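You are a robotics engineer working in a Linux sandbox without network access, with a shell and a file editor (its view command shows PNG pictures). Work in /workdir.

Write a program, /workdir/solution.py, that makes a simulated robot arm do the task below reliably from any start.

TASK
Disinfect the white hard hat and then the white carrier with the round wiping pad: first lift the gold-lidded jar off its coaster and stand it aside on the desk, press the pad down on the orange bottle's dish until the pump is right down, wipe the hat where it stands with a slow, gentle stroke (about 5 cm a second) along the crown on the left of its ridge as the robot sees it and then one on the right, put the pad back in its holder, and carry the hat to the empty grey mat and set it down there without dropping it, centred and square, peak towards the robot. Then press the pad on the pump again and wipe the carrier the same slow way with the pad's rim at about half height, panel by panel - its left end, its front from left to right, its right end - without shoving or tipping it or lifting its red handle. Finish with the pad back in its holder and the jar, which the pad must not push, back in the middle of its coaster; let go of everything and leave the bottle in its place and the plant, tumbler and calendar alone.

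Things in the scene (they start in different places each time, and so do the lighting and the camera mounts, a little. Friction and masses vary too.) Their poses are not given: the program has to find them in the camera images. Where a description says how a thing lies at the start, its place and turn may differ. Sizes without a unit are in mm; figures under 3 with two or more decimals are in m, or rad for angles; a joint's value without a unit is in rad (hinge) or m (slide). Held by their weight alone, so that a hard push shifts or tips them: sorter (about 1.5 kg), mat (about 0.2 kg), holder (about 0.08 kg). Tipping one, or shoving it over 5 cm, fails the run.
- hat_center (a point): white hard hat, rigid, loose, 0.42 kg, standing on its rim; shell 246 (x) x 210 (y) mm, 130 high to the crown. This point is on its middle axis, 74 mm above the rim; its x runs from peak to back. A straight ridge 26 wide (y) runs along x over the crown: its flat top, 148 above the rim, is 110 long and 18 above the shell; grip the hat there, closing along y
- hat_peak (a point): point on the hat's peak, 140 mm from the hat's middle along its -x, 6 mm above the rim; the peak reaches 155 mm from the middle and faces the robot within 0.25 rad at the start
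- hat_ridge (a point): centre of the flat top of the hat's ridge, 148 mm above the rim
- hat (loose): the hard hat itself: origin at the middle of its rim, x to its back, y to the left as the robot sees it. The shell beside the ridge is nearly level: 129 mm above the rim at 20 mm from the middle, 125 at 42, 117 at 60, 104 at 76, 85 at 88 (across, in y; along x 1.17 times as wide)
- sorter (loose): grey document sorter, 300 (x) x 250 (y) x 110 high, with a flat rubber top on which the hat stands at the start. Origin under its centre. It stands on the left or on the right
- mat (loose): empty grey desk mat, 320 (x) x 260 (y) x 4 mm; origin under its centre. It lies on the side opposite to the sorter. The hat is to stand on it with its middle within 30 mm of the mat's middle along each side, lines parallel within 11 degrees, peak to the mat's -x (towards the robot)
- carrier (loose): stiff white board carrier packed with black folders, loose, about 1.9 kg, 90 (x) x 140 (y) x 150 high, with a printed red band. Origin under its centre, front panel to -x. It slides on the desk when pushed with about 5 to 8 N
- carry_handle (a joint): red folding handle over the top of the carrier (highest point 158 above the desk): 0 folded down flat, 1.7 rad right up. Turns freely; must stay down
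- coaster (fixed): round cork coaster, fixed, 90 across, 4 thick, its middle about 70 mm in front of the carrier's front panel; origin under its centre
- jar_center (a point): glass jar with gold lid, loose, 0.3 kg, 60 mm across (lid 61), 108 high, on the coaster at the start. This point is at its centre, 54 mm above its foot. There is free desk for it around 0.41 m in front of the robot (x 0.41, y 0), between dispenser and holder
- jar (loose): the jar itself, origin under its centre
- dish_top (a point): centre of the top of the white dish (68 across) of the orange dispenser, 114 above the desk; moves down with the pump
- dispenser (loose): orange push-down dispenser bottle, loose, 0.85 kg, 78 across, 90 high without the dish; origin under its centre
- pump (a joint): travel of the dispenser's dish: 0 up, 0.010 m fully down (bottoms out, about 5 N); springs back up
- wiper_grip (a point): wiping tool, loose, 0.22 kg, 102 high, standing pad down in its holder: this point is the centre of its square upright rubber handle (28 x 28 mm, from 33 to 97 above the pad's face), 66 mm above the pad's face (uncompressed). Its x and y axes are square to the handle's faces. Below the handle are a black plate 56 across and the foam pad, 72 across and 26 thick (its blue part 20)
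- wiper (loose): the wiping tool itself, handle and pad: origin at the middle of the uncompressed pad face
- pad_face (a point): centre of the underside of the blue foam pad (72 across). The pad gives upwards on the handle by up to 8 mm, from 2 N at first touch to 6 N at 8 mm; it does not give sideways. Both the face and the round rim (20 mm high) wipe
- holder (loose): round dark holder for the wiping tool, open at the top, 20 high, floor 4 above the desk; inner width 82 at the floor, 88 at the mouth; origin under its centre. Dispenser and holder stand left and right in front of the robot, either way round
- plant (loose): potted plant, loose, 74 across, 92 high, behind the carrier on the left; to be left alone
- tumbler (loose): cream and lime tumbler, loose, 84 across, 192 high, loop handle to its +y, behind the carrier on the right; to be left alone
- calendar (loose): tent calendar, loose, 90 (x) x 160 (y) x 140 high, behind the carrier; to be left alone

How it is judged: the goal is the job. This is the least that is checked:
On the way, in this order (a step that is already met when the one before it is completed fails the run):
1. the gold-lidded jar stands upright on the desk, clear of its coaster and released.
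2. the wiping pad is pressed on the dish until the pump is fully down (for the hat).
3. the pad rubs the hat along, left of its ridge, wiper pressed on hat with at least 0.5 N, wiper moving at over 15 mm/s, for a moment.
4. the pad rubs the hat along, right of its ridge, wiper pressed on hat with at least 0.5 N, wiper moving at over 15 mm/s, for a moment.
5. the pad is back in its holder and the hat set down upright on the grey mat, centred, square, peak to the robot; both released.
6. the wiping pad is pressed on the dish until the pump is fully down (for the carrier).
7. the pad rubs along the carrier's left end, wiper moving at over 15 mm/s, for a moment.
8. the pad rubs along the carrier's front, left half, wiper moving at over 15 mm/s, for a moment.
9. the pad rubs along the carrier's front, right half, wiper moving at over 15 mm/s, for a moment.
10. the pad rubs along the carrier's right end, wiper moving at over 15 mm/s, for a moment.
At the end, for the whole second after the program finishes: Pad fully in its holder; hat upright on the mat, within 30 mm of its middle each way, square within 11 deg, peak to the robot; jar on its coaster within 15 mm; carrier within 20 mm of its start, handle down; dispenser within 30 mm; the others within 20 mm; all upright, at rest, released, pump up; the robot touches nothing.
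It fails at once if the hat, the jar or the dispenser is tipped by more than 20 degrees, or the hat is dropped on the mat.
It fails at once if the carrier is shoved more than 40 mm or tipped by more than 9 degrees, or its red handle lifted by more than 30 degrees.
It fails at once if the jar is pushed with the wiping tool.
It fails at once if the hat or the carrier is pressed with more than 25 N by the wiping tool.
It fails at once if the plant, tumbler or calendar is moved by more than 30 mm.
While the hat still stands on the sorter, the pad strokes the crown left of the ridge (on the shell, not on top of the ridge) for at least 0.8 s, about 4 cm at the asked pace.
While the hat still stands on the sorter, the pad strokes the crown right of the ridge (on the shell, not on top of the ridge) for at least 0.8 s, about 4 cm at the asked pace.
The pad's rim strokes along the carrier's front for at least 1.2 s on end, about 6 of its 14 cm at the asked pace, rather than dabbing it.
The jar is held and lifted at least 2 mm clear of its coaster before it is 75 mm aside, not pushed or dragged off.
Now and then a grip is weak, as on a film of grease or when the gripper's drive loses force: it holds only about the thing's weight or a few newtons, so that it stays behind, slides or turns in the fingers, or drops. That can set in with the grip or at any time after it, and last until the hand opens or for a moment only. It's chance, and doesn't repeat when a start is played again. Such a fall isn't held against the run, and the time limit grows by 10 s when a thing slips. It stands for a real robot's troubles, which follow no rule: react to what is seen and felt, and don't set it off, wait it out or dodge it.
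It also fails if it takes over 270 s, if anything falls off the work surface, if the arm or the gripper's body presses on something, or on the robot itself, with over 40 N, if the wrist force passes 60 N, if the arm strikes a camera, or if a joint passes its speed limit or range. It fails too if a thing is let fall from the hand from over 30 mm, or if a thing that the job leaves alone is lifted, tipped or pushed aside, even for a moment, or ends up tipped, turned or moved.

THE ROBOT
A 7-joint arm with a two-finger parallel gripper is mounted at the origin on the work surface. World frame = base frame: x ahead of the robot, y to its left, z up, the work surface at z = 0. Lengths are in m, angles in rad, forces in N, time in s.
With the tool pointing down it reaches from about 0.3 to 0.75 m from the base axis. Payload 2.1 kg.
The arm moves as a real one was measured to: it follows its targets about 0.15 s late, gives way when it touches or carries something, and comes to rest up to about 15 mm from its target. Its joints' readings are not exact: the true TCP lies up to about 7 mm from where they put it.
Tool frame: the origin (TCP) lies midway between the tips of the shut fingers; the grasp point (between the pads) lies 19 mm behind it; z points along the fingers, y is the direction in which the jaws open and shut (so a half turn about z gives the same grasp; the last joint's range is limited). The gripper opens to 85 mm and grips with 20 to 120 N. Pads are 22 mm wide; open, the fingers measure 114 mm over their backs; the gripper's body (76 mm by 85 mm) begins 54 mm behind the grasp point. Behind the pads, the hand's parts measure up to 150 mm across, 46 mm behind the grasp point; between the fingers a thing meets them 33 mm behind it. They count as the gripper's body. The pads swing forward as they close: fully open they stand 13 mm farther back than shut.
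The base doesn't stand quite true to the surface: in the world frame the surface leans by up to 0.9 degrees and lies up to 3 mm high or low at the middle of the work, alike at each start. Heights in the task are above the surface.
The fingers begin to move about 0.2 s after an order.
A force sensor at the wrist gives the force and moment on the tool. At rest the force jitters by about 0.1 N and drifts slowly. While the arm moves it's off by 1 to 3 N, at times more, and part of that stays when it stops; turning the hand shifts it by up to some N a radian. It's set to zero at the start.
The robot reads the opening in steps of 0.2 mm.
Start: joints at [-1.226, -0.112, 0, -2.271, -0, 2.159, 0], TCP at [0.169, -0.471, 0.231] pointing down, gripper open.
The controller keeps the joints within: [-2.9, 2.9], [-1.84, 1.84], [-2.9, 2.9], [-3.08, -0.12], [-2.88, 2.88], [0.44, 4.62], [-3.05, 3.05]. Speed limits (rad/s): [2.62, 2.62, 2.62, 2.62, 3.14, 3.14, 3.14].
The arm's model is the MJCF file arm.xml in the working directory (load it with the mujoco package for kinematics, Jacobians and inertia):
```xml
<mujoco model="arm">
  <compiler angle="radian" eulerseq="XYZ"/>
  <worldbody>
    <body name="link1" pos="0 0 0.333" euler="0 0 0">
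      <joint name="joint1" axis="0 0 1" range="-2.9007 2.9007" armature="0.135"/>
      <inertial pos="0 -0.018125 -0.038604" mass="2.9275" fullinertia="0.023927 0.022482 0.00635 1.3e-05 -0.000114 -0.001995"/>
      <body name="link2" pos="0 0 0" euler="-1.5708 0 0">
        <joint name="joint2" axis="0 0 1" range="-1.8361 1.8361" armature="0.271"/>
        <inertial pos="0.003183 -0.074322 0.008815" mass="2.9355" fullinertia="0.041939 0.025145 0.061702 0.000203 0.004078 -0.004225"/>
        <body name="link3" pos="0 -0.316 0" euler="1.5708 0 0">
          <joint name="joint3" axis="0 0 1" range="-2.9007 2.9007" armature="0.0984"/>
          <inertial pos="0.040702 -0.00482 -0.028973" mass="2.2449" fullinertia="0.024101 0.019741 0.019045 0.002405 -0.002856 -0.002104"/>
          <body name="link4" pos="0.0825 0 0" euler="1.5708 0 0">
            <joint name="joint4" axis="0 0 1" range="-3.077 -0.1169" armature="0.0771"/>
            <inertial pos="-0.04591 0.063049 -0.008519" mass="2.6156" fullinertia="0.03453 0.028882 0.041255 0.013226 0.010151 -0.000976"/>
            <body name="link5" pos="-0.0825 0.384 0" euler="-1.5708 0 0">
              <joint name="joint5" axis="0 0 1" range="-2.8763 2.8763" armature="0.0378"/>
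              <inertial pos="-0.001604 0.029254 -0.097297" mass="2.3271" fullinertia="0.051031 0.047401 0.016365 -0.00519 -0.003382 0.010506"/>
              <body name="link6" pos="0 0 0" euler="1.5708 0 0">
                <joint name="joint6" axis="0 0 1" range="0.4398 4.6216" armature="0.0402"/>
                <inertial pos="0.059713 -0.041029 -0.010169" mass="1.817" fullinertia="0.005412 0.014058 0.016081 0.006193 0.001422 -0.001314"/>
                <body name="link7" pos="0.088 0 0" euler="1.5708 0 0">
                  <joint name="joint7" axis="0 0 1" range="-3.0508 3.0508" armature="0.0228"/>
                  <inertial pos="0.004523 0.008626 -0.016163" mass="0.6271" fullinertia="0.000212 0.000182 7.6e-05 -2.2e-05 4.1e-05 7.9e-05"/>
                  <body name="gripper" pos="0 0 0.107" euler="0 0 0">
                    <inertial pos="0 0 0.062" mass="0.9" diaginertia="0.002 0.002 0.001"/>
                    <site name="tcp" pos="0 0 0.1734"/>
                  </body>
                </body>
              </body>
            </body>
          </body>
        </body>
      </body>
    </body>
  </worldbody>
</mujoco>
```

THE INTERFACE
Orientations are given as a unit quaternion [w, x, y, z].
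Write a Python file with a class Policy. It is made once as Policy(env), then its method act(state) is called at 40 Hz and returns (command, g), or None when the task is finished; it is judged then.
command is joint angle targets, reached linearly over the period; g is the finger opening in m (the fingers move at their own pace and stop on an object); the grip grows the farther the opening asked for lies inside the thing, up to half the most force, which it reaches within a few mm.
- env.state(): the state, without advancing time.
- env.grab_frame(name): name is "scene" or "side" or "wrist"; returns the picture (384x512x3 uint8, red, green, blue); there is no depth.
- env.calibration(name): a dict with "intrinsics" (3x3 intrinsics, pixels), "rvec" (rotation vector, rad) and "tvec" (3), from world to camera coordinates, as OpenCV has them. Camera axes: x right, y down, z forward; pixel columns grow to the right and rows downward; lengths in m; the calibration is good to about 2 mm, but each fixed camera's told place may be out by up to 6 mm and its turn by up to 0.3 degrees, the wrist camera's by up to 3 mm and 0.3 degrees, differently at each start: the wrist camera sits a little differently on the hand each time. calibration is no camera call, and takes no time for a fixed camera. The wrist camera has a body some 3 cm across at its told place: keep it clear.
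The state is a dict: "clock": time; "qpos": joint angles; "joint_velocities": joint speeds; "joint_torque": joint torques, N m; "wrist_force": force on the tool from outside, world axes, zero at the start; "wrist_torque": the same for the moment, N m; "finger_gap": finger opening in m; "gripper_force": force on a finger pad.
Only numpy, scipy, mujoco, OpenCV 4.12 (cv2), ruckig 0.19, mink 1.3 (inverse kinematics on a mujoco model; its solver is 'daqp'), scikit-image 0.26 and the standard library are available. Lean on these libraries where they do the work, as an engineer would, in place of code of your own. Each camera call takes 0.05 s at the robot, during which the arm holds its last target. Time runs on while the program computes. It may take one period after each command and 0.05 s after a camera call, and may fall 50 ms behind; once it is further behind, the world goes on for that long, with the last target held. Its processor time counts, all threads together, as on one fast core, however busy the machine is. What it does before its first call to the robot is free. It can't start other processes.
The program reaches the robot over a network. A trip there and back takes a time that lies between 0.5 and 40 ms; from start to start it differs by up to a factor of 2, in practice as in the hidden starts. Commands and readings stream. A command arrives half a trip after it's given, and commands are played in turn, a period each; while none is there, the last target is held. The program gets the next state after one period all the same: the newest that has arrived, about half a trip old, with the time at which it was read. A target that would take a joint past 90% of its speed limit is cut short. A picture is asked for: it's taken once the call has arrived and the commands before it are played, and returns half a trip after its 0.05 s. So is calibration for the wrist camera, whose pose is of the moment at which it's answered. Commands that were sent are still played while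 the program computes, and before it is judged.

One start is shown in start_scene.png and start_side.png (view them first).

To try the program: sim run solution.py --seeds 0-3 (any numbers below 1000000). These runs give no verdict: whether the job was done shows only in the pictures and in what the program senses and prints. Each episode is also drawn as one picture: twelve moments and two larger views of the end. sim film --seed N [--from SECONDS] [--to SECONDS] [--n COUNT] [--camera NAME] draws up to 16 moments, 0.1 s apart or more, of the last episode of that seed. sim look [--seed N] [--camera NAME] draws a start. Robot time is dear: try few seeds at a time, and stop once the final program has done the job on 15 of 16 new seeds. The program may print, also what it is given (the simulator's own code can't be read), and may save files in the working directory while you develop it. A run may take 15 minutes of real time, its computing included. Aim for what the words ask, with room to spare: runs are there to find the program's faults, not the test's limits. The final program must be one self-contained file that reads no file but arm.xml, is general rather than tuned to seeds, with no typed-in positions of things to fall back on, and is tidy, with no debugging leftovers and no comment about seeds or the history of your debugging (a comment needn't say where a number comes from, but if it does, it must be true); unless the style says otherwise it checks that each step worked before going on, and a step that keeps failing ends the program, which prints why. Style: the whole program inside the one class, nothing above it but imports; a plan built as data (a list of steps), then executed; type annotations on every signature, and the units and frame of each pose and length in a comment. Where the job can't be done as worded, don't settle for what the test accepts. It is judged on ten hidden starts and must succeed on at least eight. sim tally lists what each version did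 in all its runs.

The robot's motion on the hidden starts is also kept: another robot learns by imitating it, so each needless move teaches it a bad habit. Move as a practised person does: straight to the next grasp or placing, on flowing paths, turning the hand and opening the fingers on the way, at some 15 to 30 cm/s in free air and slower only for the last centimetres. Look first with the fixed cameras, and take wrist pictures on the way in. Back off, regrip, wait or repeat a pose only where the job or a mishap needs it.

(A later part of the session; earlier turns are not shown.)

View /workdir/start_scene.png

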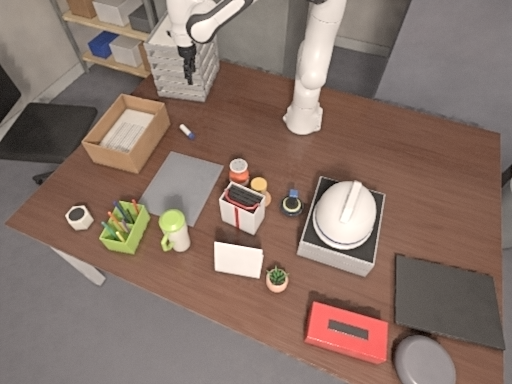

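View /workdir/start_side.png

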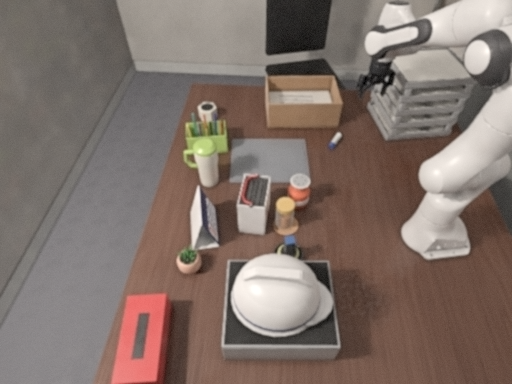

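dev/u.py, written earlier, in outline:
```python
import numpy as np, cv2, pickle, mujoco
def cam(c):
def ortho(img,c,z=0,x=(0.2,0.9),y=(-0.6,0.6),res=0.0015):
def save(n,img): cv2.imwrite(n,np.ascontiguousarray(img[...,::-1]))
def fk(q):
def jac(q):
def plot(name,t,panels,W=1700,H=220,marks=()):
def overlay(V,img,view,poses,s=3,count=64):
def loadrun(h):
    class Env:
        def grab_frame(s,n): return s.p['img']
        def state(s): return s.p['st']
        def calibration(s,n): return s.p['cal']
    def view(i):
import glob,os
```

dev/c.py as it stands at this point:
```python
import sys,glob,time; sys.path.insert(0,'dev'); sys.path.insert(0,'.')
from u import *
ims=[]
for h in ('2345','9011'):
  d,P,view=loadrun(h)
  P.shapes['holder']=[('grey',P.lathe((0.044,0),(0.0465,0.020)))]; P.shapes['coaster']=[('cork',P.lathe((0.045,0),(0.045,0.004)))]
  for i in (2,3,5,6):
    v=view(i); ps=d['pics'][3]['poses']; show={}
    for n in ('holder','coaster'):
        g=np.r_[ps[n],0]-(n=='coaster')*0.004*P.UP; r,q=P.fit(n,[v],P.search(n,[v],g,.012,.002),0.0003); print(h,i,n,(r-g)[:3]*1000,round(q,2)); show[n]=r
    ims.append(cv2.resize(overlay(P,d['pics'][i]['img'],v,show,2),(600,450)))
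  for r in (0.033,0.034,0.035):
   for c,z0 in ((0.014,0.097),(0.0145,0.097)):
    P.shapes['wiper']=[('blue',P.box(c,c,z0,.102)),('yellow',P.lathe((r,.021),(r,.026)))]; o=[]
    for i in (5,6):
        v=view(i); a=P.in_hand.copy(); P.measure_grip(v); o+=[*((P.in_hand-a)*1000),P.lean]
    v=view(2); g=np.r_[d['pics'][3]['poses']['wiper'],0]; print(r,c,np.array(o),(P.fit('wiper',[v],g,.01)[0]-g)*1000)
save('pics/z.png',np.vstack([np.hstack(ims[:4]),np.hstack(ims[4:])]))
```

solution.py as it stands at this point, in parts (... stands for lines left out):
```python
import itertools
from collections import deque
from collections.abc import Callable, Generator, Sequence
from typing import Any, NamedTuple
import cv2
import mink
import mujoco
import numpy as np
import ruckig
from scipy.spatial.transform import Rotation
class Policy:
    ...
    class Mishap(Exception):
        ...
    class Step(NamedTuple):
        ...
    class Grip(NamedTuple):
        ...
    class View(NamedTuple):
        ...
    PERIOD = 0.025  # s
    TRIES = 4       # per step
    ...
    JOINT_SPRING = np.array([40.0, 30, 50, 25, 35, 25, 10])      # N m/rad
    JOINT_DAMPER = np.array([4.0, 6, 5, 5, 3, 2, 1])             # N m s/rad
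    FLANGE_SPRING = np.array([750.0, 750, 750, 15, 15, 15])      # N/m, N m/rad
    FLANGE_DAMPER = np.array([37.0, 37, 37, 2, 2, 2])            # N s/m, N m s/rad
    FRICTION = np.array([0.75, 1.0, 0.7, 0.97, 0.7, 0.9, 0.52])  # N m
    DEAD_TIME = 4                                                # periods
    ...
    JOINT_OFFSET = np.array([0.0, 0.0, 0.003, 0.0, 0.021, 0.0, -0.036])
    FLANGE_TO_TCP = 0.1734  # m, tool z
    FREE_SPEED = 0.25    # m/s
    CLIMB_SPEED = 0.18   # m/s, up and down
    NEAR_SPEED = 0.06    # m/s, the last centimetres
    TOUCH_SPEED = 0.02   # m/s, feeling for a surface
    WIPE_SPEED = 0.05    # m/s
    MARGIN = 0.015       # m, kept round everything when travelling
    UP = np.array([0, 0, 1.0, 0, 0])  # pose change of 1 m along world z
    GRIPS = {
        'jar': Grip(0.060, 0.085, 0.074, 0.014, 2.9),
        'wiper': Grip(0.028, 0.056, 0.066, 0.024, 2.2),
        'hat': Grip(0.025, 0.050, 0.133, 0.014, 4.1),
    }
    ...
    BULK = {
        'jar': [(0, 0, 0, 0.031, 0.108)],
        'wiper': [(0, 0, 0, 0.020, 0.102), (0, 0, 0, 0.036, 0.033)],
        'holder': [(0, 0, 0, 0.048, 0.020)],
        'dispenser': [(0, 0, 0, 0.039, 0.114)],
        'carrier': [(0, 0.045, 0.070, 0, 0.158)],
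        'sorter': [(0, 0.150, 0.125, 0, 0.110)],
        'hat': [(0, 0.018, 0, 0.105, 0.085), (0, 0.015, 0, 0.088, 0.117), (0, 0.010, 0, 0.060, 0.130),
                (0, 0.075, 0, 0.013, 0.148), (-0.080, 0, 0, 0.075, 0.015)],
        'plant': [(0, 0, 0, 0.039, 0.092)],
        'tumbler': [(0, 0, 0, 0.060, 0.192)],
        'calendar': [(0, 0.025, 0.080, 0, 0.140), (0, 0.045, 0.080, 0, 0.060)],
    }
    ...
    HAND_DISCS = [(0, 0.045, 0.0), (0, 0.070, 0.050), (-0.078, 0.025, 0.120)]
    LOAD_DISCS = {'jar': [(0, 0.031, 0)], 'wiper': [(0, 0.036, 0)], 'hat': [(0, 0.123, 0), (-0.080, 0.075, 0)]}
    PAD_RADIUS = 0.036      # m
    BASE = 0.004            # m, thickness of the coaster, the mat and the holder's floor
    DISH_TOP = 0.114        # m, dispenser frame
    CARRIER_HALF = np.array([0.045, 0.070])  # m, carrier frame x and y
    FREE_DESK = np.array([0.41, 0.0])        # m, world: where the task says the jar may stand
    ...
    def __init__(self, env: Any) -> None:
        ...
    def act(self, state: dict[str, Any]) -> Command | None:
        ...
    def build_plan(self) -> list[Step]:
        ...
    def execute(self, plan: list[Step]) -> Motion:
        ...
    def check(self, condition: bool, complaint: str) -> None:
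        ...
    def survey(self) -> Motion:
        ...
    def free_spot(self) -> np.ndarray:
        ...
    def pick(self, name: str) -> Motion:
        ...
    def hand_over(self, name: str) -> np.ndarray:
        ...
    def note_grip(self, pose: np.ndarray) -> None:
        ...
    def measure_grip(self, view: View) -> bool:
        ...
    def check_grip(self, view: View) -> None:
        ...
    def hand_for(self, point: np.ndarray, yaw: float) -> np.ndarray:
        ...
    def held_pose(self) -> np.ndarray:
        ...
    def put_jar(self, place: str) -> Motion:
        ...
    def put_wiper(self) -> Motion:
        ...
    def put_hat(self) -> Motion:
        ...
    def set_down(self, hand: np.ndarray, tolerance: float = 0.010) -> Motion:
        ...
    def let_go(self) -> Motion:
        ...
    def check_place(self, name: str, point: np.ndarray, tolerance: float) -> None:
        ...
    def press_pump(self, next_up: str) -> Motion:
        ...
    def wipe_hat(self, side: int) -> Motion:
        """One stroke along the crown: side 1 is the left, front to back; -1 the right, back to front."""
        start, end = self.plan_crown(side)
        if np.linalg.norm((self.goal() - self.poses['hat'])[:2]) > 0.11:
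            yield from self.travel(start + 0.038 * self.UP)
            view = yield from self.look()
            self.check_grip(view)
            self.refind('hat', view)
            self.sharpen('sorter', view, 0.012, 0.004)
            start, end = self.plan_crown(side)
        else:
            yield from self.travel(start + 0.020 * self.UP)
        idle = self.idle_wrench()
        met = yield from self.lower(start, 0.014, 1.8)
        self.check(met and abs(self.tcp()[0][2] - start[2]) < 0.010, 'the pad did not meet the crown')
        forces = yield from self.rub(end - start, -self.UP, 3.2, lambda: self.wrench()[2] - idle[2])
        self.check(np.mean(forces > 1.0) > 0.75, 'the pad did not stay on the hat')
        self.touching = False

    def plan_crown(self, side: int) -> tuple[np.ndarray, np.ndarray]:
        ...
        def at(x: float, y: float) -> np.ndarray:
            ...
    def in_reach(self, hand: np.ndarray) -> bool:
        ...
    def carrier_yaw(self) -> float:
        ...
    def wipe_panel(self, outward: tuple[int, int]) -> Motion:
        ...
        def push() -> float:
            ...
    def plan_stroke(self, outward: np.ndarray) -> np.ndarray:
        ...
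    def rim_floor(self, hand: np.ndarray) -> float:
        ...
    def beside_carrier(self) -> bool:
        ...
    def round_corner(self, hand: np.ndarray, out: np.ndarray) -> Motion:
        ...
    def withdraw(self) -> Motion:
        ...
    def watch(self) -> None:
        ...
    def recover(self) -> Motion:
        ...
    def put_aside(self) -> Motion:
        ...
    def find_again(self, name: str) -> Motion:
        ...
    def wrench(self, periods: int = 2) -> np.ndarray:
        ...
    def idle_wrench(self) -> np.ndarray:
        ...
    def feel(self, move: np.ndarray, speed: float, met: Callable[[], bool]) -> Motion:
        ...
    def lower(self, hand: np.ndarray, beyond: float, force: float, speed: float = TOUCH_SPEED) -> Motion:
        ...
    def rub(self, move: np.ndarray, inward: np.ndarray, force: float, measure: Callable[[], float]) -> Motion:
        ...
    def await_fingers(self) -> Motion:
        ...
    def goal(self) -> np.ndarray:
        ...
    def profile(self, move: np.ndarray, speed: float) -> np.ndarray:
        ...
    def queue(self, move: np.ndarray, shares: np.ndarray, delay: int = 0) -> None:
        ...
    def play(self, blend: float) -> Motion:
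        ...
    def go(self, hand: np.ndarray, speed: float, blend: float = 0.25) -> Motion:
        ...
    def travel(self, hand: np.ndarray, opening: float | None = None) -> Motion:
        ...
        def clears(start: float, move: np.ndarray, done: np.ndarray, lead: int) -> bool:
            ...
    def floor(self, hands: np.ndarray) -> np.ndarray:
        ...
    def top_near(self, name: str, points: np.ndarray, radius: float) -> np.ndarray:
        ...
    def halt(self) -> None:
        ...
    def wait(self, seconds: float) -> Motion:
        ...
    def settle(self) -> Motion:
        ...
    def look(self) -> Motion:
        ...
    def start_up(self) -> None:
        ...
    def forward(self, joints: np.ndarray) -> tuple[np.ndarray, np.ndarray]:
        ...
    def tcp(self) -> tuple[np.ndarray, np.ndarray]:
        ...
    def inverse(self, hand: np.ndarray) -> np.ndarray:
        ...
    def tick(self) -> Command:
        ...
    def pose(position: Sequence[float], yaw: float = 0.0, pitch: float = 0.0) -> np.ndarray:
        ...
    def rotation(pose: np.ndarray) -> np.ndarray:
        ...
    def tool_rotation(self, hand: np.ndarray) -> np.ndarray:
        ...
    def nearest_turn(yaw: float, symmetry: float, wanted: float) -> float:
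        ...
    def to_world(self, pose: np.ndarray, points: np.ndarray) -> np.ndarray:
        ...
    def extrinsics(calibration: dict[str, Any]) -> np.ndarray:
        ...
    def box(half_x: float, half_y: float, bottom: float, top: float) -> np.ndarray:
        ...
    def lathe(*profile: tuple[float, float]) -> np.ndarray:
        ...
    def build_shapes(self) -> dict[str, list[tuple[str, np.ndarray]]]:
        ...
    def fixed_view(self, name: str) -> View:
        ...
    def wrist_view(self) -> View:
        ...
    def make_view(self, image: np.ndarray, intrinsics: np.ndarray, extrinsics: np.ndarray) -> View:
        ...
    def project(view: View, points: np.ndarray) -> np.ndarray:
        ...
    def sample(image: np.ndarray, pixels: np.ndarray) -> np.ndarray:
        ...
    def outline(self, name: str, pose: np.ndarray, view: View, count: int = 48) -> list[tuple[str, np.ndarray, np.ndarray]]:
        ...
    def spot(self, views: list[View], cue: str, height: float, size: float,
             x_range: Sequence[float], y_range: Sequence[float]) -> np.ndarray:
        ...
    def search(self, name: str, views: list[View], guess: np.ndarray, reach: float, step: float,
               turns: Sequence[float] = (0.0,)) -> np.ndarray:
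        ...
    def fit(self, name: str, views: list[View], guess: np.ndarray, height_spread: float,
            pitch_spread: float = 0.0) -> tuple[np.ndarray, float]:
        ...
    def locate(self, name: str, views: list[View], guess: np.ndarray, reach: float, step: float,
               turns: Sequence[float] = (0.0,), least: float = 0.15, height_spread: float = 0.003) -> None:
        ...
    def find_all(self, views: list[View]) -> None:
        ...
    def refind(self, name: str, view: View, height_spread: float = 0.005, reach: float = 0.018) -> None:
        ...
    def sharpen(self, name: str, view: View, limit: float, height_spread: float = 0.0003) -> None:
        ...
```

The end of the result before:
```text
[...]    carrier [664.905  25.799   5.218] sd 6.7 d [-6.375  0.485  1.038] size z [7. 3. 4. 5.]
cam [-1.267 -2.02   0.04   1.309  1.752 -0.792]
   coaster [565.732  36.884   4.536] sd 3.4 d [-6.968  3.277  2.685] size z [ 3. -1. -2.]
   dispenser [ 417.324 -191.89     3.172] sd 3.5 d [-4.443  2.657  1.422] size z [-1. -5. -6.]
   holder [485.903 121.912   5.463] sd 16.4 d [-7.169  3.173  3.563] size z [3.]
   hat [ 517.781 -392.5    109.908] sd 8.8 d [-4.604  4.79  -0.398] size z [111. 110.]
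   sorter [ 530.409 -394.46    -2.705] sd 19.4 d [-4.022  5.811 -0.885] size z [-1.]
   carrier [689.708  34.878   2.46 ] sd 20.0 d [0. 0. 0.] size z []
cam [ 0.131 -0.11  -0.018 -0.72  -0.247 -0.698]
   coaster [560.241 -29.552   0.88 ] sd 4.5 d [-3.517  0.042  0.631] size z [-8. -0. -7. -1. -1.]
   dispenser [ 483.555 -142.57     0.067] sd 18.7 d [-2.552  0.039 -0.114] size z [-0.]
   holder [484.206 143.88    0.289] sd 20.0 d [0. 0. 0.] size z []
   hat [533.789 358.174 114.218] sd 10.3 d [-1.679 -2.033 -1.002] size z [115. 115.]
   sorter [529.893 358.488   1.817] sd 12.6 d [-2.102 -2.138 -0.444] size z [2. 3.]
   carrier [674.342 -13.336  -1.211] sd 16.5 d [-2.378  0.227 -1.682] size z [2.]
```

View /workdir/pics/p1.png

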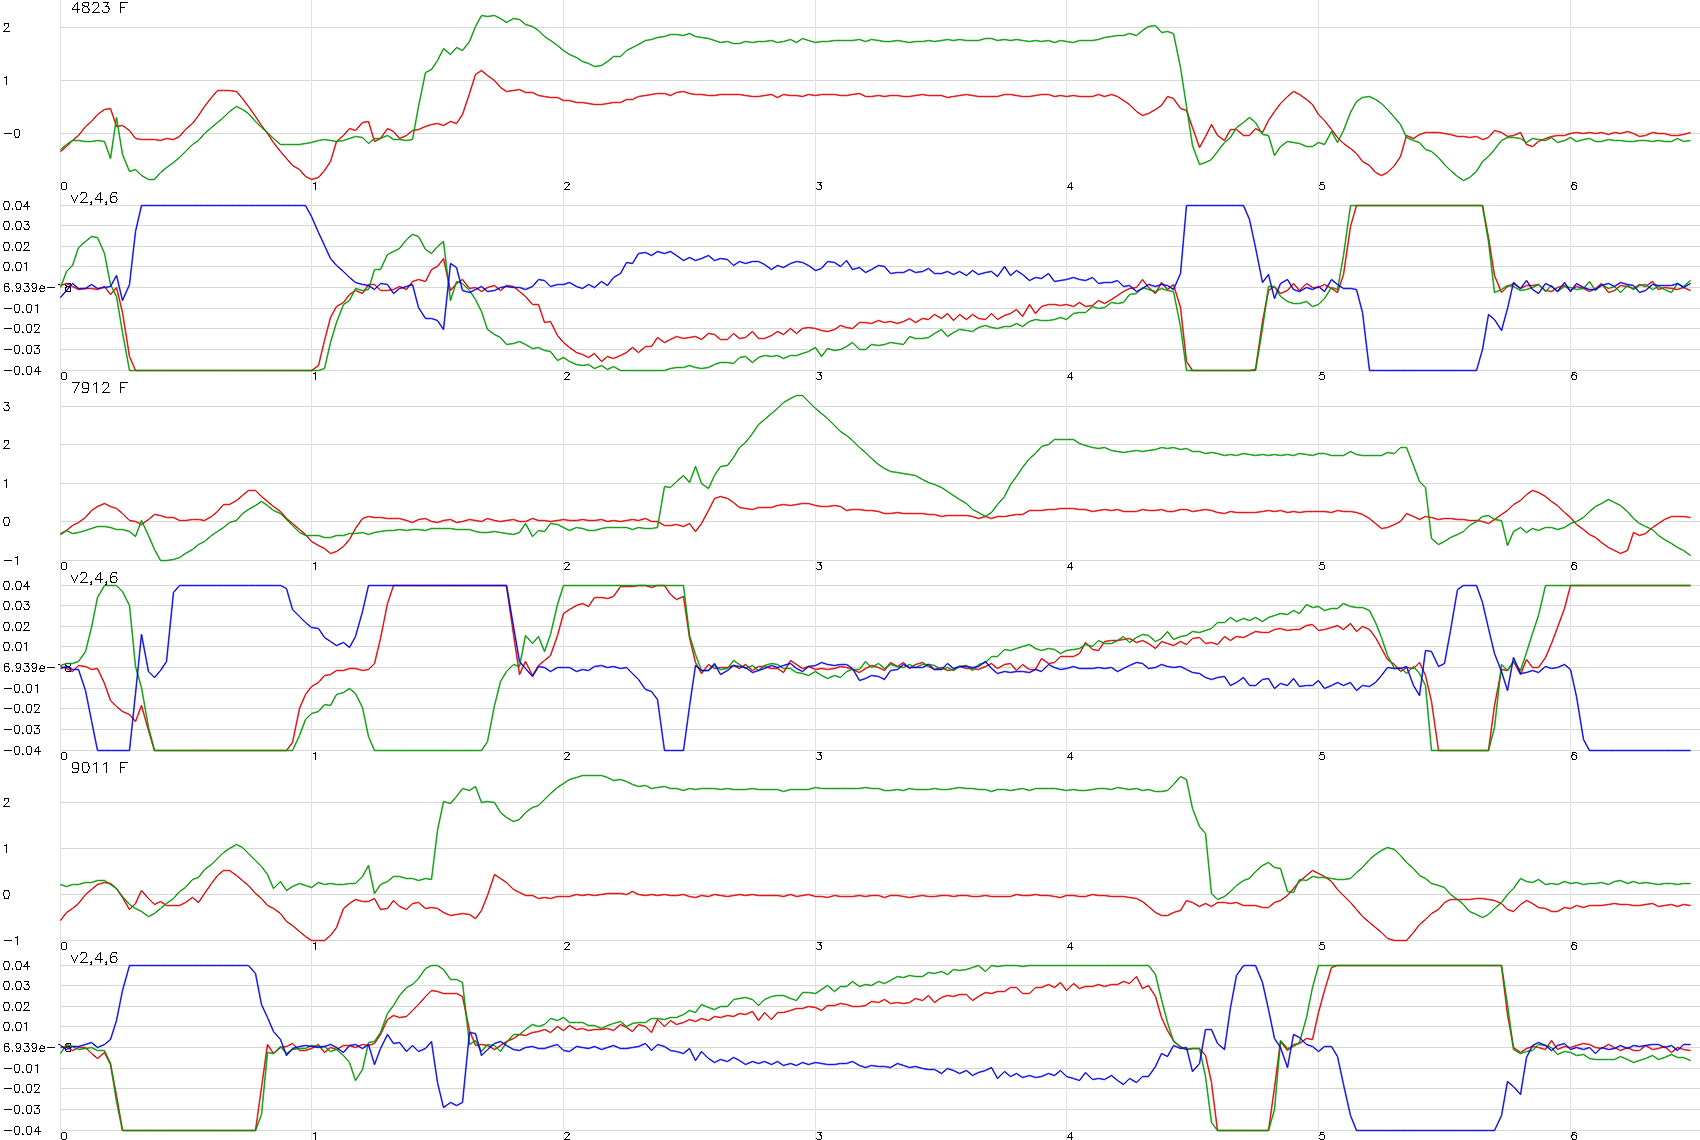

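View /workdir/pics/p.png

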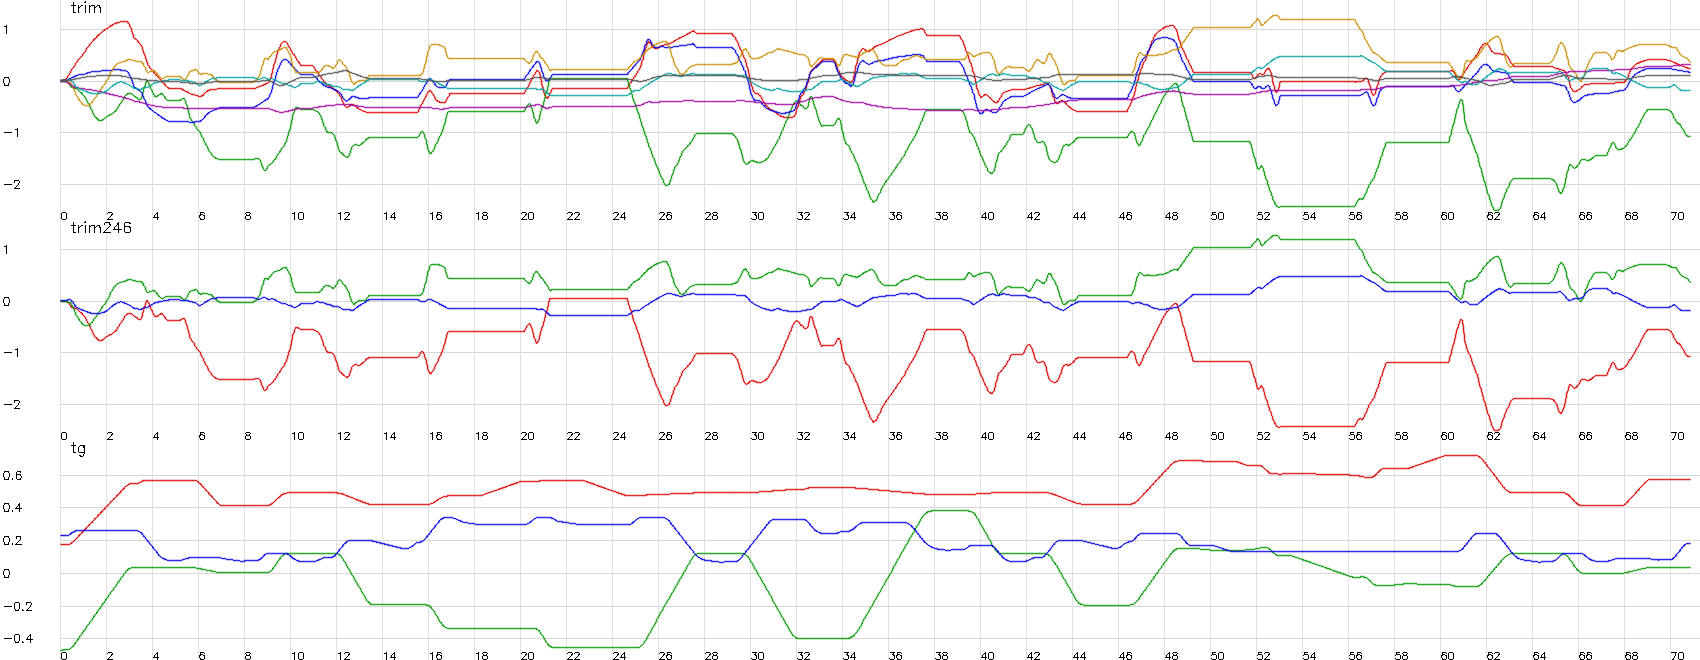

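```bash
cd /workdir; cat > dev/id.py <<'E'
import sys; sys.path.insert(0,'dev'); sys.path.insert(0,'.')
from u import *
from solution import Policy as P
for h in sys.argv[1:]:
    d=rd(h); L=d['log']; t=np.array([l[0]['clock'] for l in L]); q=np.array([l[0]['qpos'] for l in L]); v=np.array([l[0]['joint_velocities'] for l in L]); c=np.array([l[1][0] for l in L]); a=np.gradient(v,t,axis=0)
    best=[]
    for dl in (3.75,4,4.25,4.5,4.75):
        cd=np.array([np.interp(t-dl*.025,t,c[:,j]) for j in range(7)]).T; A=[];b=[]
        for i in range(10,len(t),2):
            if L[i][3] or np.ptp(t[i-8:i])>.2: continue
            D.qpos[:]=q[i]; D.qvel[:]=v[i]; D.qacc[:]=0; mujoco.mj_forward(M,D); J=np.zeros((6,7)); mujoco.mj_jacBody(M,D,J[:3],J[3:],M.body('gripper').id); Ma=np.zeros(7); mujoco.mj_mulM(M,D,Ma,a[i])
            tau=(np.diag(P.JOINT_SPRING)+J.T*P.FLANGE_SPRING@J)@(cd[i]-q[i])-(np.diag(P.JOINT_DAMPER)+J.T*P.FLANGE_DAMPER@J)@v[i]-Ma-J[2]*(P.GRIPS[L[i][4]].weight if L[i][4] else 0)
            X=np.c_[np.diag(np.sign(v[i])),np.diag(v[i]),np.eye(7),J[2],J[:3].T@J[:3]@a[i]]; m=abs(v[i])>0.02; A.append(X[m]); b.append(tau[m])
        A=np.vstack(A); b=np.hstack(b); x=np.linalg.solve(A.T@A+1e-2*np.eye(23),A.T@b); best.append((np.std(A@x-b),dl,x))
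    s,dl,x=min(best,key=lambda z:z[0]); print(h,round(s,3),dl,'f',x[:7],'visc',x[7:14],'off',x[14:21],x[21:])
E
python dev/id.py 7912 4823 9011
cat > dev/z.py <<'E'
import sys; sys.path.insert(0,'dev'); sys.path.insert(0,'.')
from u import *
from solution import Policy as P
for h in sys.argv[1:]:
    d=rd(h); L=d['log']; t=np.array([l[0]['clock'] for l in L]); z=np.array([fk(l[0]['qpos']+P.JOINT_OFFSET)[0][2] for l in L])*1000; F=np.array([l[0]['wrist_force'][2] for l in L])
    def onset(tn,th=1.2,back=2.0):
        i=np.searchsorted(t,tn)-1; base=np.median(F[i-int(back*40):i-int(back*40)+30]); i-=2
        while F[i]-base>th or F[i-1]-base>th: i-=1
        return z[i+1]
    N=d['notes']; f=lambda key:[n[0] for n in N if len(n)==3 and key in n[2]]; fit=lambda nm:[n[3] for n in N if n[1]=='fit' and n[2]==nm and n[0]>1]
    desk=d['pics'][3]['poses']['aside'][2]*1000
    g=z[np.searchsorted(t,f('close on the wiper')[0])]
    print(h,'desk %.1f'%desk,'dish,car,jar',[round(fit(n)[0][2]*1000-desk-4*(n=='jar'),1) for n in('dispenser','carrier','jar')],'dishtouch-grasp-110: %.1f'%(onset(f('pump')[0],1.0,2.0)-g-110),
      'hat y %.2f vis'%fit('hat')[0][1],[round(x[2]*1000,1) for x in fit('hat')[:3]],'touch',[round(onset(x,back=1.2)-g+desk+4-128.3,1) for x in f('meet the crown')[:2]],'sorter %.1f'%(fit('sorter')[0][2]*1000),'wiper close',[round(n[3][2]*1000-4-desk,1) for n in N if n[1]=='fit' and n[2]=='wiper' and n[0]>12 and n[3][2]<.012])
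E
python dev/z.py 7912 4823 9011 | sed 's/np.float64//g'
cat > dev/c.py <<'E'
import sys,glob,time; sys.path.insert(0,'dev'); sys.path.insert(0,'.')
from u import *
rows=[]
for h,i in (('7912',18),('7912',3),('7912',4),('4823',3),('2345',3),('9011',3)):
    d=rd(h); im=d['pics'][i]['img']; lv=np.median(im.max(2))+5; r,g,b=cv2.split(cv2.GaussianBlur(im.astype('f4')/lv,(0,0),.7))
    cs=[np.minimum(g-b,4*(r-g)),2*g-r-b+.15,(g-b)/(r-b+.05)*.6]
    rows.append(np.vstack([cv2.resize(x[170:350,185:365],(300,300)) for x in [im]+[np.repeat(np.clip(c*400,0,255).astype('u1')[...,None],3,2) for c in cs]]))
save('pics/z.png',np.hstack(rows))
E
python dev/c.py
```

View /workdir/pics/z.png

```text
7912 0.187 4 f [0.828 1.298 0.    0.994 0.652 0.898 0.493] visc [ 1.289  0.722  0.     0.476  2.279 -0.041  0.03 ] off [ 0.176 -0.052  0.    -0.539 -0.008 -0.214  0.059] [2.825 0.401]
4823 0.178 4 f [0.871 1.255 0.434 1.02  0.374 0.905 0.49 ] visc [ 1.235  0.876  0.012  0.403  0.006 -0.063  0.035] off [ 0.175  0.026 -0.434 -0.598 -0.374 -0.205  0.059] [3.005 0.397]
9011 0.212 4.25 f [0.811 1.147 0.    0.904 0.371 0.889 0.502] visc [-0.072  0.702  0.     0.141  0.02   0.015 -0.099] off [ 0.153 -0.172  0.    -0.429 -0.371 -0.175  0.063] [2.54  0.072]
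7912 desk 3.8 dish,car,jar [(1.2), (3.0), (-4.3)] dishtouch-grasp-110: 1.2 hat y 0.31 vis [(118.0), (116.3), (116.6)] touch [(114.8), (112.3)] sorter 4.2 wiper close [(-1.8), (-4.4), (-4.5)]
4823 desk 1.8 dish,car,jar [(-2.1), (3.8), (-1.7)] dishtouch-grasp-110: -1.3 hat y -0.40 vis [(110.3), (110.1), (122.1)] touch [(107.1), (103.3)] sorter -1.8 wiper close [(0.4), (0.6)]
9011 desk 0.2 dish,car,jar [(-0.2), (2.1), (-1.9)] dishtouch-grasp-110: -2.1 hat y 0.36 vis [(115.2), (115.5), (128.2)] touch [(110.0), (107.4)] sorter 2.3 wiper close [(1.0), (1.0)]
```

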